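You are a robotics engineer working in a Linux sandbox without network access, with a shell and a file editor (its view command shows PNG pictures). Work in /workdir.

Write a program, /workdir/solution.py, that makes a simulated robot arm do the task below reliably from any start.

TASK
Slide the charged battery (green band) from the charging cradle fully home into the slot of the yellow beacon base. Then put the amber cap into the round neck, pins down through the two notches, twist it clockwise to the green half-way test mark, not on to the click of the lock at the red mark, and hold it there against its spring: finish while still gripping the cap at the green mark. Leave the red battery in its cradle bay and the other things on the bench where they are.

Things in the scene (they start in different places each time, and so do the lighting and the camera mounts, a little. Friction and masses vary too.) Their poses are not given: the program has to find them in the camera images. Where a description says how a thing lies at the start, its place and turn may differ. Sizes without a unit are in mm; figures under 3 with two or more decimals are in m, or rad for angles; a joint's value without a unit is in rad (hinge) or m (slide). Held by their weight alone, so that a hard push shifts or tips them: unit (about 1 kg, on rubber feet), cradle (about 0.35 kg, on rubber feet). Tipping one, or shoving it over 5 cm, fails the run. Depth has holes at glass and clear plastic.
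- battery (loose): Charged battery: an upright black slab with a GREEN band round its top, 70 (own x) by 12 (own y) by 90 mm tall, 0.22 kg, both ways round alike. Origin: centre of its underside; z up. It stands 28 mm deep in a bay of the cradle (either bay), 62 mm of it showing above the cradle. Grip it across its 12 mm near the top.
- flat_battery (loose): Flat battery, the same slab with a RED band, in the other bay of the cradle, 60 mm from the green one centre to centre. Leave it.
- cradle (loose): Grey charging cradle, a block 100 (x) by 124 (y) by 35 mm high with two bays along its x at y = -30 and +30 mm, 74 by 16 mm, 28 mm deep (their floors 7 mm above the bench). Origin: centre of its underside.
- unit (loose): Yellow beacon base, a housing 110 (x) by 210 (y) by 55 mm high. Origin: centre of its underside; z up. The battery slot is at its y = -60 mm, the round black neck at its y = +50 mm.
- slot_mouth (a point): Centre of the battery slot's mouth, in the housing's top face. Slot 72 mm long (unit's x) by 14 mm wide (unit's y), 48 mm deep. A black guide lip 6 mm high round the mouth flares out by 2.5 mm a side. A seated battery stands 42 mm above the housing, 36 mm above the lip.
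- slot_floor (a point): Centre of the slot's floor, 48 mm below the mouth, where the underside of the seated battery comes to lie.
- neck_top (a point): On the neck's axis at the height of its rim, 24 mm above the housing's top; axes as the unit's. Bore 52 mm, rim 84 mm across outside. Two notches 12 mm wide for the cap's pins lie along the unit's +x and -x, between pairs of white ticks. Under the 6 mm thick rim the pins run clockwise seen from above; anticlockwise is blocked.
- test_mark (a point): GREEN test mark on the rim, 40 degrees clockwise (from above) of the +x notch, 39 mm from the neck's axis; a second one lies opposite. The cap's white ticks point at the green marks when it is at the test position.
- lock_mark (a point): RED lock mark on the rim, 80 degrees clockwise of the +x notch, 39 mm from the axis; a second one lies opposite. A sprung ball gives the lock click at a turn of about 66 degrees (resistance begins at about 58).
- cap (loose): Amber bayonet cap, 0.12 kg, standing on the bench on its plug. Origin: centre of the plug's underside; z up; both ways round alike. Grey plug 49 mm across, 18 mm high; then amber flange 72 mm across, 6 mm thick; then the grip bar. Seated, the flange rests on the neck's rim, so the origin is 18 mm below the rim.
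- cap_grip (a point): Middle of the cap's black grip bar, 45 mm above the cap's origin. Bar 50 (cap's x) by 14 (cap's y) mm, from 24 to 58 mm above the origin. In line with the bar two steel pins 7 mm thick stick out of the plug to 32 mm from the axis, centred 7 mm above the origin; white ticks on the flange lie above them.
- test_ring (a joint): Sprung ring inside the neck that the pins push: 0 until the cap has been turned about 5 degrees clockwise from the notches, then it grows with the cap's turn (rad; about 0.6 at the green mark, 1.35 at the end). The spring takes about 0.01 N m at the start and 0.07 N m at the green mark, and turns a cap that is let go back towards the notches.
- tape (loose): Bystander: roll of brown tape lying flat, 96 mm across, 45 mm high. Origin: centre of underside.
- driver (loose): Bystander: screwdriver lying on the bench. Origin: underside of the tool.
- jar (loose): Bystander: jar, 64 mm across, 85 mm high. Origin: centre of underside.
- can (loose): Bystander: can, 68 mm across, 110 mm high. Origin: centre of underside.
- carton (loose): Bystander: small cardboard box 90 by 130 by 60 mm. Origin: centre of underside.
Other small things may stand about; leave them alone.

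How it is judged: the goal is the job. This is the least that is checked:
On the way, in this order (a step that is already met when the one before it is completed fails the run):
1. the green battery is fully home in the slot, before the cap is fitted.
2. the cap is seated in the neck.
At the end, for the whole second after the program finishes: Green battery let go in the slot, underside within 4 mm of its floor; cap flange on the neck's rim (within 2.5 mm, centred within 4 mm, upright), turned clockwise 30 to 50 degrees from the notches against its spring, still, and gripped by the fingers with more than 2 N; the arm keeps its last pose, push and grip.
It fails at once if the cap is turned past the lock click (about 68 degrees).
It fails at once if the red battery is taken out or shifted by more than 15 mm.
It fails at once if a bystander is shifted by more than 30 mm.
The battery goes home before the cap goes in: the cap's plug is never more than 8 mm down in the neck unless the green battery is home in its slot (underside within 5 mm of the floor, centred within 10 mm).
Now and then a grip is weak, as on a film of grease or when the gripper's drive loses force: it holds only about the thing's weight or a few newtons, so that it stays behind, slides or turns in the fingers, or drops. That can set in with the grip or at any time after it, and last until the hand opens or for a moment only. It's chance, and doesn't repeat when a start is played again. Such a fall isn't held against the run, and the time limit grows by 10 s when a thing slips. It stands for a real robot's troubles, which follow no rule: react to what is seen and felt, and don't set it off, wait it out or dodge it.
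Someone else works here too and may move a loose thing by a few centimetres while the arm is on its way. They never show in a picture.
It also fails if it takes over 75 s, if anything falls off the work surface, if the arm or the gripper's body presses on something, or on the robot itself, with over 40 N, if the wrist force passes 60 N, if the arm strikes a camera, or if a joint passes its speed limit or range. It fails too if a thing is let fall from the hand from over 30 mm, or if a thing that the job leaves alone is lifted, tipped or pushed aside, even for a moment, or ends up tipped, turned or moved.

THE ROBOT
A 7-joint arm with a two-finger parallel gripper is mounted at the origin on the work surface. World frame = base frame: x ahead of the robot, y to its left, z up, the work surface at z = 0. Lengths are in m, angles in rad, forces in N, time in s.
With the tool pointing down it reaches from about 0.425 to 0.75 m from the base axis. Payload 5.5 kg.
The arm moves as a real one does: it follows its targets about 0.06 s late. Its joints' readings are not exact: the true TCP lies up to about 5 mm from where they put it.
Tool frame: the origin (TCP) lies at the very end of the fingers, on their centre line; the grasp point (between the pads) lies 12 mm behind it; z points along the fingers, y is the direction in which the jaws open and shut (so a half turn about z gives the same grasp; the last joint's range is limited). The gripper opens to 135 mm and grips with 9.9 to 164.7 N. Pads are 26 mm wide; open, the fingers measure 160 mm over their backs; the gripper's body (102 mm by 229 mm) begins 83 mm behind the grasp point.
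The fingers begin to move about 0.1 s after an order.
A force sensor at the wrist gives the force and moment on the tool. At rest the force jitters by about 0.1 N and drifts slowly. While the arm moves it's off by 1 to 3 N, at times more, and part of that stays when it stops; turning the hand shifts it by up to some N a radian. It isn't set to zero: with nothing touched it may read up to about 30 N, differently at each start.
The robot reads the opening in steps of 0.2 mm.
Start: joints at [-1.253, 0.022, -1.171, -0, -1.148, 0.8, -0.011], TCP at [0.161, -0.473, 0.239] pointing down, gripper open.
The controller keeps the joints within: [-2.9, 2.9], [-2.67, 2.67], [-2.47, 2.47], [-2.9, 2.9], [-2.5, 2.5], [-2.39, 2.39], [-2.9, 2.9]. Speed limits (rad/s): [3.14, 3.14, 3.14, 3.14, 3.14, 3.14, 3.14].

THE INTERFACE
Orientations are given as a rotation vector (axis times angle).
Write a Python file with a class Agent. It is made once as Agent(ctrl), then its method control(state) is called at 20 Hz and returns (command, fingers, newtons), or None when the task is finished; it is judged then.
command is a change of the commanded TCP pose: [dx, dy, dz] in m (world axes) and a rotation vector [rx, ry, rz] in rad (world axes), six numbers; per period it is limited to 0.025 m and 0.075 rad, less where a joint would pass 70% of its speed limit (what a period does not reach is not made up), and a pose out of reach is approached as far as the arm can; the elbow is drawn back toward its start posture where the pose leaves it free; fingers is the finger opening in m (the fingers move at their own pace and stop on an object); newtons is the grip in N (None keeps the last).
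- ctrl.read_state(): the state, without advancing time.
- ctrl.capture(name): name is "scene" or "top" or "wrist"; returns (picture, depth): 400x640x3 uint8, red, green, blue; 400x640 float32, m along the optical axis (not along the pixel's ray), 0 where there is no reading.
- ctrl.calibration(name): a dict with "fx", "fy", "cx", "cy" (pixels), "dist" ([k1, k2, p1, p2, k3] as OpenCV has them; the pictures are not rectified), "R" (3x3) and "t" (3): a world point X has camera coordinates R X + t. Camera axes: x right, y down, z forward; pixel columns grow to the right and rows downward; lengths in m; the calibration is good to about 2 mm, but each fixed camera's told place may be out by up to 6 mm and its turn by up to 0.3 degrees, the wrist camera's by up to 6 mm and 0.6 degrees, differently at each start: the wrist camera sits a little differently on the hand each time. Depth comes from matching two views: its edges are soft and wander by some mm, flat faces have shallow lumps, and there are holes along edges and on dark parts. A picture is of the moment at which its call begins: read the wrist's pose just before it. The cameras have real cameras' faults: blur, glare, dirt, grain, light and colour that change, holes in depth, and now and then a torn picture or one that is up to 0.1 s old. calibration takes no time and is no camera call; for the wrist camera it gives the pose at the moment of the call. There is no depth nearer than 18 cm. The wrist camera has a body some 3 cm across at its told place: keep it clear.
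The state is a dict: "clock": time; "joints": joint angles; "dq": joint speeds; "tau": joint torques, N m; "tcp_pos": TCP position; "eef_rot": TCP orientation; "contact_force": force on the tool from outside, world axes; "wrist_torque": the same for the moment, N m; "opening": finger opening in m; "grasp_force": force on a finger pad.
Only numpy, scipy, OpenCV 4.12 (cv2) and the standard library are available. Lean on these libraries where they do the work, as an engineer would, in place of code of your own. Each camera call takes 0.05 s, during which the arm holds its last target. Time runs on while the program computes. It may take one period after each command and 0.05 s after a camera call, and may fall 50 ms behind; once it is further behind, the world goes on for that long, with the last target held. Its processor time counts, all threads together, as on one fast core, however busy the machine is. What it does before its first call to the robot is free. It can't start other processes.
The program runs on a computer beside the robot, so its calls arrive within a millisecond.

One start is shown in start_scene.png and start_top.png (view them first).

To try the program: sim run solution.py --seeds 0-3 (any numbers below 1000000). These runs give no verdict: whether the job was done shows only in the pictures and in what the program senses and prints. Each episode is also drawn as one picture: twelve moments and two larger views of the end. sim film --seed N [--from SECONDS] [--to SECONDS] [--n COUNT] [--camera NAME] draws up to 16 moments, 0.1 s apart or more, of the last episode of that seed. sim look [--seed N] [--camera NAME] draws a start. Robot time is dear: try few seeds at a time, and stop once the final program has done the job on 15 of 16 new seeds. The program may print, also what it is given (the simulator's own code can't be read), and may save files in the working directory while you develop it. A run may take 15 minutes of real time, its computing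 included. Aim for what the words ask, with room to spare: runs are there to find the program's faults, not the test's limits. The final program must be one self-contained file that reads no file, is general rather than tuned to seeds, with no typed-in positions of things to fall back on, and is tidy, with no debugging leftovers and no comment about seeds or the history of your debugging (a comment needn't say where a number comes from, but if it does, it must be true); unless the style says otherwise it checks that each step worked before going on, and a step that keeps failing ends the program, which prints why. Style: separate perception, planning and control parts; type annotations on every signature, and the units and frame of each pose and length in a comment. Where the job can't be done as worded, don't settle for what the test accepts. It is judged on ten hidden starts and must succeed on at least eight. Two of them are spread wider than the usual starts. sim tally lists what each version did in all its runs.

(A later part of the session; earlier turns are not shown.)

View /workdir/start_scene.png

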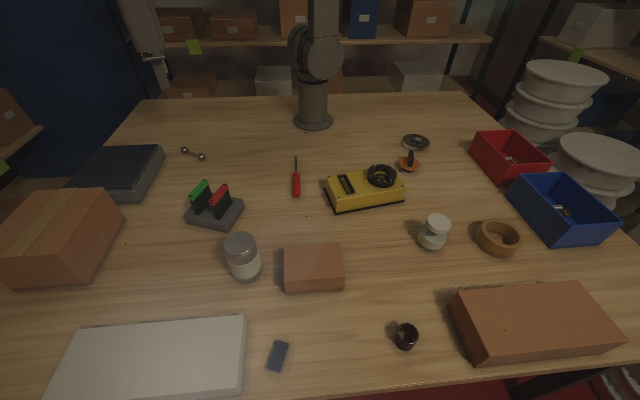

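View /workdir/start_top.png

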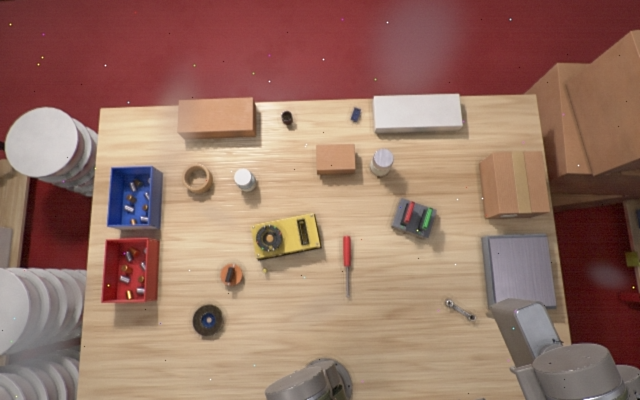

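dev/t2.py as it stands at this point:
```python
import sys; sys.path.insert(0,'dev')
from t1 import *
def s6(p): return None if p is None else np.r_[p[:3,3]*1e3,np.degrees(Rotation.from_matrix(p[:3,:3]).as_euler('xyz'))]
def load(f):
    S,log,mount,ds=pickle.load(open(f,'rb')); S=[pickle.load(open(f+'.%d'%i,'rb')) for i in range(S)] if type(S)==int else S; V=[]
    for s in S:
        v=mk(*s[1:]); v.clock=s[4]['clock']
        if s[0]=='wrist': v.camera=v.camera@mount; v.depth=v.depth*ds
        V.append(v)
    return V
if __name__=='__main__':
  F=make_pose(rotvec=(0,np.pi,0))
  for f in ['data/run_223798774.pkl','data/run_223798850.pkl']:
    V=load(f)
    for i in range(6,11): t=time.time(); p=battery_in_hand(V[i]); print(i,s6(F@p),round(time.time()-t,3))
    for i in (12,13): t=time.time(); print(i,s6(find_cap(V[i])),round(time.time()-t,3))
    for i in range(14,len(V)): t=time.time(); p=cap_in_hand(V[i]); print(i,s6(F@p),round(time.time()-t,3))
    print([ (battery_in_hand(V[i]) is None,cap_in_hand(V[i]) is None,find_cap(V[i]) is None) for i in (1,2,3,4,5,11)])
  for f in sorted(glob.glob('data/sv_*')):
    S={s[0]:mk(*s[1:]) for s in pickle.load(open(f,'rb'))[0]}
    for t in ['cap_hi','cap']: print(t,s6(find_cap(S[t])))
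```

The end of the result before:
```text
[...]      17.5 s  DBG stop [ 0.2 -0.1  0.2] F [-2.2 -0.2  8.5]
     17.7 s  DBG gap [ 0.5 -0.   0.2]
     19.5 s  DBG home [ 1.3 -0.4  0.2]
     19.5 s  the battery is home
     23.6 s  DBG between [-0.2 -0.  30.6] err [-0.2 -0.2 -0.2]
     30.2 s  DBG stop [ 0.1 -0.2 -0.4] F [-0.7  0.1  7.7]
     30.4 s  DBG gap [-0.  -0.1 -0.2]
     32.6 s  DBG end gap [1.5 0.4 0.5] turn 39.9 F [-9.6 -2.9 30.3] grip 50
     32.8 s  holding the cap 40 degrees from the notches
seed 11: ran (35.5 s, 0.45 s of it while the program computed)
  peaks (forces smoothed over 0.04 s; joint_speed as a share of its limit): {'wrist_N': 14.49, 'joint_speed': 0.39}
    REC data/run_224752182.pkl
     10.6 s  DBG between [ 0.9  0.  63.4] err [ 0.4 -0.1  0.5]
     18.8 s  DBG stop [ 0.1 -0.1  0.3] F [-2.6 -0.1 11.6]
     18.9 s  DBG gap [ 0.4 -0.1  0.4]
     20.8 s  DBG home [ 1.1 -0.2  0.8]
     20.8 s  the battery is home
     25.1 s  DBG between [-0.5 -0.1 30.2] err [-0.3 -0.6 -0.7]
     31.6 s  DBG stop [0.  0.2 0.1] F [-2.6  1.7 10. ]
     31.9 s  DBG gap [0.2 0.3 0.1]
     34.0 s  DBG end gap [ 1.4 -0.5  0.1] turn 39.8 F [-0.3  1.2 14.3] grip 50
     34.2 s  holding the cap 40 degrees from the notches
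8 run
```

```bash
cd /workdir; python3 - <<'E'
import sys; sys.path.insert(0,'dev')
from t2 import *
V=load('data/run_224716996.pkl'); o=[]
for i in (6,7,8,9):
    v=V[i]; print(i,v.clock,s6(find_battery(v)))
    green = greenness(v.rgb); rough=green>.12
    level = v.rgb[..., 1] - np.maximum(v.rgb[..., 0], v.rgb[..., 2])
    m=morph(rough & (level > 0.55 * np.percentile(level[rough], 75)), cv2.MORPH_OPEN, 7)
    if i in(6,8): o.append(np.hstack([v.rgb[100:,200:480,::-1],v.rgb[100:,200:480,::-1]*m[100:,200:480,None]]))
V=load('data/run_224542671.pkl')
for v in V:
    if 9<v.clock<16: print(round(v.clock,2),s6(battery_in_hand(v)))
cv2.imwrite('pics/a.png',cv2.resize(np.vstack(o).astype('u1'),None,fx=2,fy=2))
for f,a,b in [('data/run_224542671.pkl',9.7,11.2),('data/run_224725178.pkl',29.9,33)]:
  n,log,*_=pickle.load(open(f,'rb')); p=log[0][0]['tcp_pos'].copy(); F0=None
  for st,r in log[:-1]:
    if a<st['clock']<b:
        if F0 is None: F0=st['contact_force']; p0=st['tcp_pos']
        print('%.2f'%st['clock'],(st['tcp_pos']-p0)*1e3,(p-st['tcp_pos'])*1e3,st['contact_force']-F0,st['opening'],round(st['grasp_force'],1),st['tau'])
    p+=r[0][:3]
E
```

View /workdir/pics/a.png

```text
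6 7.875 [ 546.45 -336.21    5.53    0.      0.    -12.08]
7 8.575 None
8 8.625 None
9 9.325 [ 546.48 -336.3     5.42    0.      0.    -12.42]
9.68 [  0.89   0.    62.87 180.    -0.53 180.  ]
10.07 [  0.57   0.    62.82 180.    -0.28 180.  ]
10.62 [  1.41   0.    72.66 180.    -0.41 180.  ]
12.43 None
13.12 None
14.38 [  0.94   0.    62.87 180.    -0.56 180.  ]
14.78 [  1.13   0.    62.76 180.    -0.56 180.  ]
15.32 [  1.17   0.    62.78 180.    -0.59 180.  ]
15.38 [  0.78   0.    62.77 180.    -0.45 180.  ]
9.78 [0. 0. 0.] [0.43 0.5  0.05] [0. 0. 0.] 0.039975 0.0 [ -8.15 -29.49  31.81  -3.97   8.92  -4.27   0.59]
9.82 [ 0.  0. -0.] [0.39 0.41 0.12] [ 0.02 -0.03  0.05] 0.039975 0.0 [ -8.65 -31.67  31.8   -3.86   8.67  -4.37   0.51]
9.88 [-0. -0. -0.] [0.37 0.37 0.15] [-0.17  0.26 -0.  ] 0.035685 0.0 [ -8.65 -32.57  32.1   -3.78   8.51  -4.52   0.43]
9.93 [-0.  0. -0.] [0.36 0.34 0.17] [-0.03  0.22  0.02] 0.027495 0.0 [ -8.4  -33.38  32.59  -3.62   8.31  -4.53   0.45]
9.97 [-0.    0.01 -0.  ] [0.35 0.33 0.17] [-0.09  0.1   0.1 ] 0.018135 0.0 [ -8.3  -34.1   33.09  -3.53   8.08  -4.61   0.39]
10.03 [0.01 0.01 0.01] [0.34 0.32 0.17] [0.16 0.58 0.46] 0.011895 50.0 [ -8.21 -34.87  33.61  -3.39   7.91  -4.66   0.34]
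10.07 [0.   0.01 0.01] [0.34 0.32 0.17] [-0.21  0.33  0.45] 0.011895 50.0 [ -8.12 -35.71  34.14  -3.29   7.65  -4.77   0.33]
10.18 [-0.    0.01  0.  ] [0.35 0.31 1.43] [-0.17  0.3   0.49] 0.011895 50.0 [ -8.   -41.27  41.07  -3.16   6.6   -3.97   0.27]
10.22 [ 0.    0.02 -0.  ] [0.34 0.3  4.4 ] [0.15 0.93 0.22] 0.011895 28.1 [ -7.98 -51.97  58.12  -3.02   4.29  -1.09   0.25]
10.28 [ 0.49 -0.31  0.62] [-0.15  0.63  7.33] [-1.53  1.82 -2.74] 0.011895 12.7 [ -7.89 -65.54  64.65  -2.93   0.91   3.62   0.21]
10.32 [ 2.04 -1.36  3.04] [-1.7   1.68  7.89] [ 0.23  0.56 -2.06] 0.011895 11.5 [ -7.89 -77.96  60.02  -2.81  -2.74   5.77   0.19]
10.38 [ 2.18 -1.46  5.74] [-1.84  1.78  6.44] [ 0.4   0.35 -0.84] 0.011895 11.4 [ -7.83 -86.24  56.16  -2.68  -2.66   4.68   0.17]
10.43 [ 1.57 -1.08  7.38] [-1.23  1.4   4.8 ] [-0.2  -0.55 -0.77] 0.011895 11.4 [ -7.8  -91.46  55.85  -2.57  -1.95   4.44   0.18]
10.47 [ 1.13 -0.78  8.  ] [-0.79  1.1   4.18] [-0.2  -0.78 -0.99] 0.011895 11.4 [ -7.67 -97.37  57.65  -2.51  -2.02   4.72   0.14]
10.53 [ 0.81 -0.56  8.43] [-0.46  0.88  3.76] [-0.27 -0.68 -1.73] 0.011895 11.4 [ -7.6  -94.63  59.42  -2.36  -2.     4.87   0.06]
10.57 [ 0.62 -0.43  9.19] [-0.27  0.75  2.99] [-0.35 -0.84 -1.29] 0.011895 11.4 [ -7.6  -93.2   58.52  -2.29  -1.89   4.79   0.11]
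10.62 [ 0.54 -0.39  9.98] [-0.2   0.71  2.2 ] [-0.44 -0.94 -1.27] 0.011895 11.4 [ -7.53 -92.76  58.32  -2.19  -1.94   4.78   0.02]
10.72 [ 0.5  -0.36 11.2 ] [-0.26  1.03  0.83] [-0.58 -0.83 -1.53] 0.011895 11.4 [ -5.71 -93.31  56.87  -1.99  -2.09   4.74   0.03]
10.78 [ 0.49 -0.34 11.66] [-0.28  1.17 -0.41] [-0.37 -0.8  -0.98] 0.011895 11.4 [ -4.5  -90.75  53.45  -1.94  -1.76   4.36   0.  ]
10.82 [ 0.48 -0.34 11.75] [-0.2   0.92 -1.11] [-0.31 -0.75 -0.98] 0.011895 11.4 [ -5.73 -91.42  50.54  -1.74  -1.42   3.73   0.03]
10.88 [ 0.48 -0.34 11.75] [-0.17  0.79 -1.42] [-0.34 -0.66 -0.81] 0.011895 11.4 [ -6.43 -90.48  48.62  -1.66  -1.07   3.19  -0.02]
10.93 [ 0.48 -0.32 11.75] [-0.15  0.71 -1.58] [-0.37  0.1  -0.39] 0.01638 0.0 [ -6.5  -90.43  47.07  -1.56  -0.8    2.71   0.  ]
10.97 [ 0.48 -0.33 11.75] [-0.15  0.68 -1.65] [-0.27  0.04 -0.33] 0.024375 0.0 [ -6.31 -90.49  45.7   -1.43  -0.57   2.29  -0.13]
11.03 [ 0.48 -0.33 11.76] [-0.15  0.66 -1.7 ] [-0.27  0.13 -0.2 ] 0.033345 0.0 [ -6.21 -90.49  44.28  -1.26  -0.57   1.91  -0.08]
11.07 [ 0.48 -0.32 11.75] [-0.14  0.65 -1.71] [-0.1   0.08 -0.14] 0.037635 0.0 [ -6.06 -90.42  42.79  -1.23  -0.45   1.64  -0.18]
11.12 [ 0.49 -0.32 11.75] [-0.14  0.65 -1.72] [-0.17  0.02 -0.18] 0.039195 0.0 [ -5.97 -90.37  41.37  -1.06  -0.4    1.3   -0.15]
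11.18 [ 0.49 -0.33 11.76] [-0.14  0.65 -1.73] [-0.16  0.18 -0.2 ] 0.039779999999999996 0.0 [ -5.99 -90.21  39.96  -1.04  -0.33   0.93  -0.21]
29.94 [0. 0. 0.] [-0.1   0.31 -1.  ] [0. 0. 0.] 0.013845 50.0 [ -1.13 -30.92  26.99  -2.25   9.59  -4.79  -0.85]
29.99 [-0.02 -0.   -0.44] [-0.12  0.31 -1.1 ] [-0.12 -0.19  0.1 ] 0.013845 50.0 [ -1.53 -30.79  26.96  -2.06   9.65  -4.77  -0.8 ]
30.04 [-0.06 -0.   -0.96] [-0.09  0.31 -1.14] [-0.26 -0.24  0.2 ] 0.013845 50.0 [ -1.93 -30.85  26.99  -1.78   9.67  -4.86  -0.7 ]
30.09 [-0.08 -0.01 -1.51] [-0.06  0.31 -1.1 ] [-0.2  -0.11 -0.37] 0.013845 50.0 [ -2.25 -31.08  27.13  -1.57   9.64  -4.81  -0.5 ]
30.14 [-0.08 -0.01 -2.05] [-0.05  0.31 -1.05] [ 0.26 -0.04 -0.42] 0.013845 50.0 [ -2.56 -31.14  27.18  -1.44   9.61  -4.79  -0.43]
30.19 [-0.02 -0.01 -2.27] [-0.1   0.31 -1.3 ] [-0.9  -0.2   7.73] 0.013845 50.0 [ -3.01 -28.92  23.91  -1.2    9.64  -5.5   -0.24]
30.24 [-0.02 -0.   -2.3 ] [-0.   -0.    0.55] [-1.36 -0.45  9.17] 0.013845 50.0 [ -1.56 -42.81  26.44  -2.38   8.71  -5.34  -0.44]
30.29 [-0.01 -0.   -2.3 ] [-0.01 -0.    0.59] [-1.41 -0.46  9.24] 0.013845 50.0 [ -1.45 -45.46  28.02  -2.96   8.07  -5.08  -0.54]
30.34 [-0.01 -0.01 -2.3 ] [-0.01 -0.    0.64] [-1.2  -0.4   9.14] 0.013845 50.0 [ -1.87 -43.06  28.2   -2.92   7.88  -5.14  -0.67]
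30.39 [-0.02 -0.01 -2.3 ] [-0.   -0.    0.68] [-1.38 -0.37  9.29] 0.013845 50.0 [ -1.85 -42.33  28.55  -2.93   7.67  -5.07  -0.68]
30.54 [-0.02 -0.   -2.3 ] [-0.01 -0.    0.72] [-1.32 -0.32  9.32] 0.013845 50.0 [ -1.88 -41.93  28.78  -2.92   7.57  -5.07  -0.5 ]
30.59 [-0.01 -0.01 -2.3 ] [-0.01  0.    0.76] [-1.56 -0.44  9.32] 0.013845 50.0 [ -1.83 -41.65  29.38  -2.93   7.36  -5.04   0.46]
30.64 [-0.01 -0.01 -2.3 ] [-0.01  0.01  0.8 ] [-1.32 -0.83  9.15] 0.013845 50.0 [ -1.64 -41.1   30.02  -2.98   7.19  -5.02   1.42]
30.69 [-0.   -0.04 -2.3 ] [-0.02  0.03  0.8 ] [-0.83 -1.73  9.3 ] 0.013845 50.0 [ -1.48 -40.43  30.56  -3.08   7.09  -4.96   1.16]
30.74 [ 0.01 -0.04 -2.3 ] [-0.03  0.03  0.79] [-0.71 -2.13  9.33] 0.013845 50.0 [ -1.29 -39.57  31.09  -3.17   6.94  -4.93   1.24]
30.79 [ 0.01 -0.03 -2.3 ] [-0.03  0.03  0.8 ] [-0.57 -2.41  9.28] 0.013845 50.0 [ -1.01 -38.57  31.77  -3.37   6.84  -4.92   1.24]
30.84 [ 0.01 -0.04 -2.3 ] [-0.03  0.03  0.8 ] [-0.49 -2.24  9.54] 0.013845 50.0 [ -0.73 -37.44  32.55  -3.48   6.71  -4.86   1.3 ]
30.89 [ 0.01 -0.04 -2.29] [-0.03  0.03  0.8 ] [-0.54 -2.05  9.34] 0.013845 50.0 [ -0.5  -36.22  33.34  -3.67   6.61  -4.73   1.3 ]
30.94 [ 0.01 -0.04 -2.29] [-0.04  0.03  0.8 ] [-0.45 -2.18  9.16] 0.013845 50.0 [ -0.2  -34.83  34.21  -3.88   6.47  -4.62   1.3 ]
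30.99 [ 0.02 -0.03 -2.29] [-0.04  0.03  0.8 ] [-0.37 -1.62  9.45] 0.013845 50.0 [  0.18 -33.31  35.25  -4.09   6.37  -4.5    1.29]
31.04 [ 0.03 -0.03 -2.29] [-0.05  0.02  0.8 ] [ 0.15 -1.71  9.19] 0.013845 50.0 [  0.54 -31.69  36.26  -4.25   6.39  -4.35   1.36]
31.09 [ 0.03 -0.03 -2.29] [-0.05  0.02  0.8 ] [ 0.22 -1.51  9.18] 0.013845 50.0 [  0.9  -29.93  37.44  -4.45   6.25  -4.16   1.4 ]
31.14 [ 0.03 -0.03 -2.29] [-0.05  0.02  0.8 ] [ 0.38 -1.24  9.19] 0.013845 50.0 [  1.23 -28.14  38.65  -4.64   6.18  -4.03   1.37]
31.19 [ 0.04 -0.02 -2.28] [-0.06  0.02  0.79] [ 0.28 -1.29  9.38] 0.013845 50.0 [  1.57 -26.17  39.9   -4.88   6.13  -3.78   1.28]
31.24 [ 0.04 -0.03 -2.28] [-0.06  0.02  0.8 ] [ 0.24 -1.78  9.49] 0.013845 50.0 [  1.91 -24.2   41.3   -5.11   6.11  -3.64   1.35]
31.29 [ 0.04 -0.02 -2.28] [-0.06  0.02  0.8 ] [ 0.36 -1.55 10.11] 0.013845 50.0 [  2.19 -22.08  42.52  -5.26   6.01  -3.38   1.34]
31.34 [ 0.04 -0.03 -2.28] [-0.06  0.02  0.8 ] [ 0.68 -1.35 10.54] 0.013845 50.0 [  2.52 -19.93  43.98  -5.48   5.95  -3.13   1.37]
31.39 [ 0.05 -0.02 -2.28] [-0.07  0.02  0.8 ] [ 0.51 -0.92 10.21] 0.013845 50.0 [  2.74 -17.85  45.37  -5.64   5.89  -2.93   1.34]
31.44 [ 0.07 -0.03 -2.42] [-0.09  0.02  0.94] [ 0.87 -1.7  20.82] 0.013845 50.0 [  2.98 -19.78  46.79  -5.92   5.87  -2.68   1.41]
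31.49 [ 0.07 -0.03 -2.45] [-0.09  0.02  0.83] [ 0.5  -1.45 24.33] 0.013845 50.1 [  3.22 -17.1   47.48  -6.01   5.9   -2.55   1.39]
31.54 [ 0.1  -0.02 -2.45] [-0.12  0.02  0.8 ] [-0.6  -1.9  23.32] 0.013845 50.1 [  3.46 -17.14  46.28  -6.12   5.92  -2.32   1.43]
31.59 [ 0.2  -0.02 -2.45] [-0.22  0.01  0.8 ] [-0.87 -2.01 23.87] 0.013845 50.1 [  3.64 -17.43  46.66  -6.22   5.8   -2.17   1.36]
31.64 [ 0.31 -0.02 -2.45] [-0.33  0.02  0.8 ] [-0.96 -2.18 24.42] 0.013845 50.1 [  3.79 -17.42  46.71  -6.33   5.83  -1.98   1.36]
31.69 [ 0.41 -0.02 -2.46] [-0.43  0.02  0.8 ] [-1.42 -2.58 24.42] 0.013845 50.1 [  3.89 -17.34  46.79  -6.51   5.76  -1.66   1.32]
31.74 [ 0.51 -0.02 -2.46] [-0.53  0.01  0.8 ] [-1.92 -3.08 25.04] 0.013845 50.1 [  3.85 -17.22  46.96  -6.52   5.74  -1.46   1.39]
31.79 [ 0.6  -0.02 -2.46] [-0.64 -0.02  0.81] [-2.39 -3.6  25.17] 0.013845 50.1 [  3.76 -17.21  46.93  -6.61   5.71  -1.28   1.36]
31.84 [ 0.68 -0.02 -2.46] [-0.77 -0.09  0.8 ] [-2.2  -3.21 25.24] 0.013845 50.1 [  3.48 -17.21  46.98  -6.7    5.52  -1.21   1.22]
31.89 [ 0.74 -0.01 -2.46] [-0.86 -0.15  0.8 ] [-2.21 -3.66 24.94] 0.013845 50.2 [  3.3  -17.23  46.95  -6.7    5.43  -1.04   1.27]
31.94 [ 0.8  -0.01 -2.46] [-0.86 -0.2   0.8 ] [-2.48 -3.87 25.14] 0.013845 50.2 [  2.94 -17.1   47.11  -6.75   5.43  -0.85   1.22]
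31.99 [ 0.89 -0.01 -2.47] [-0.89 -0.29  0.81] [-3.24 -3.84 25.67] 0.013845 50.2 [  2.48 -16.97  47.15  -6.82   5.5   -0.67   1.2 ]
32.04 [ 1.    0.01 -2.47] [-0.91 -0.39  0.8 ] [-3.84 -3.42 25.47] 0.013845 50.2 [  2.01 -16.75  47.21  -6.82   5.67  -0.47   1.19]
32.09 [ 1.12  0.02 -2.47] [-0.92 -0.47  0.81] [-4.92 -3.84 26.86] 0.013845 50.2 [  1.51 -16.62  47.27  -6.82   5.77  -0.23   1.15]
32.14 [ 1.25  0.03 -2.48] [-0.93 -0.59  0.8 ] [-5.79 -3.55 27.48] 0.013845 50.2 [  0.93 -16.39  47.39  -6.85   6.06  -0.02   1.13]
32.19 [ 1.37  0.04 -2.49] [-0.92 -0.69  0.81] [-6.86 -3.84 28.05] 0.013845 50.2 [  0.32 -16.17  47.43  -6.85   6.29   0.16   1.06]
32.24 [ 1.48  0.05 -2.5 ] [-0.91 -0.81  0.81] [-7.77 -3.59 28.68] 0.013845 50.2 [ -0.27 -15.89  47.55  -6.78   6.51   0.3    1.02]
32.29 [ 1.55  0.06 -2.51] [-0.88 -0.81  0.81] [-9.49 -3.51 30.27] 0.013845 50.3 [ -0.15 -15.49  47.72  -6.83   6.69   0.47   1.04]
32.34 [ 1.62  0.06 -2.52] [-0.87 -0.8   0.81] [-11.17  -3.68  31.34] 0.013845 50.3 [  0.17 -15.15  47.79  -6.88   6.88   0.59   1.04]
32.39 [ 1.68  0.07 -2.52] [-0.86 -0.81  0.8 ] [-11.64  -3.46  31.81] 0.013845 50.3 [  0.23 -14.98  47.84  -6.89   6.94   0.67   1.05]
32.44 [ 1.72  0.08 -2.52] [-0.84 -0.81  0.8 ] [-10.59  -3.34  31.26] 0.013845 50.3 [  0.2  -14.98  47.82  -6.88   7.03   0.22   1.04]
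32.49 [ 1.7   0.07 -2.51] [-0.78 -0.8   0.79] [-9.72 -3.1  30.62] 0.013845 50.2 [  0.26 -15.43  47.52  -6.82   7.05   0.37   1.02]
32.54 [ 1.7   0.08 -2.51] [-0.8 -0.8  0.8] [-9.85 -3.17 30.55] 0.013845 50.2 [  0.26 -15.54  47.51  -6.91   7.01   0.32   1.05]
32.59 [ 1.7   0.07 -2.51] [-0.8 -0.8  0.8] [-9.63 -3.02 30.27] 0.013845 50.2 [  0.29 -15.48  47.67  -6.85   6.99   0.28   1.05]
32.64 [ 1.7   0.07 -2.51] [-0.8 -0.8  0.8] [-9.75 -3.11 30.42] 0.013845 50.2 [  0.27 -15.4   47.74  -6.78   6.92   0.22   1.04]
```

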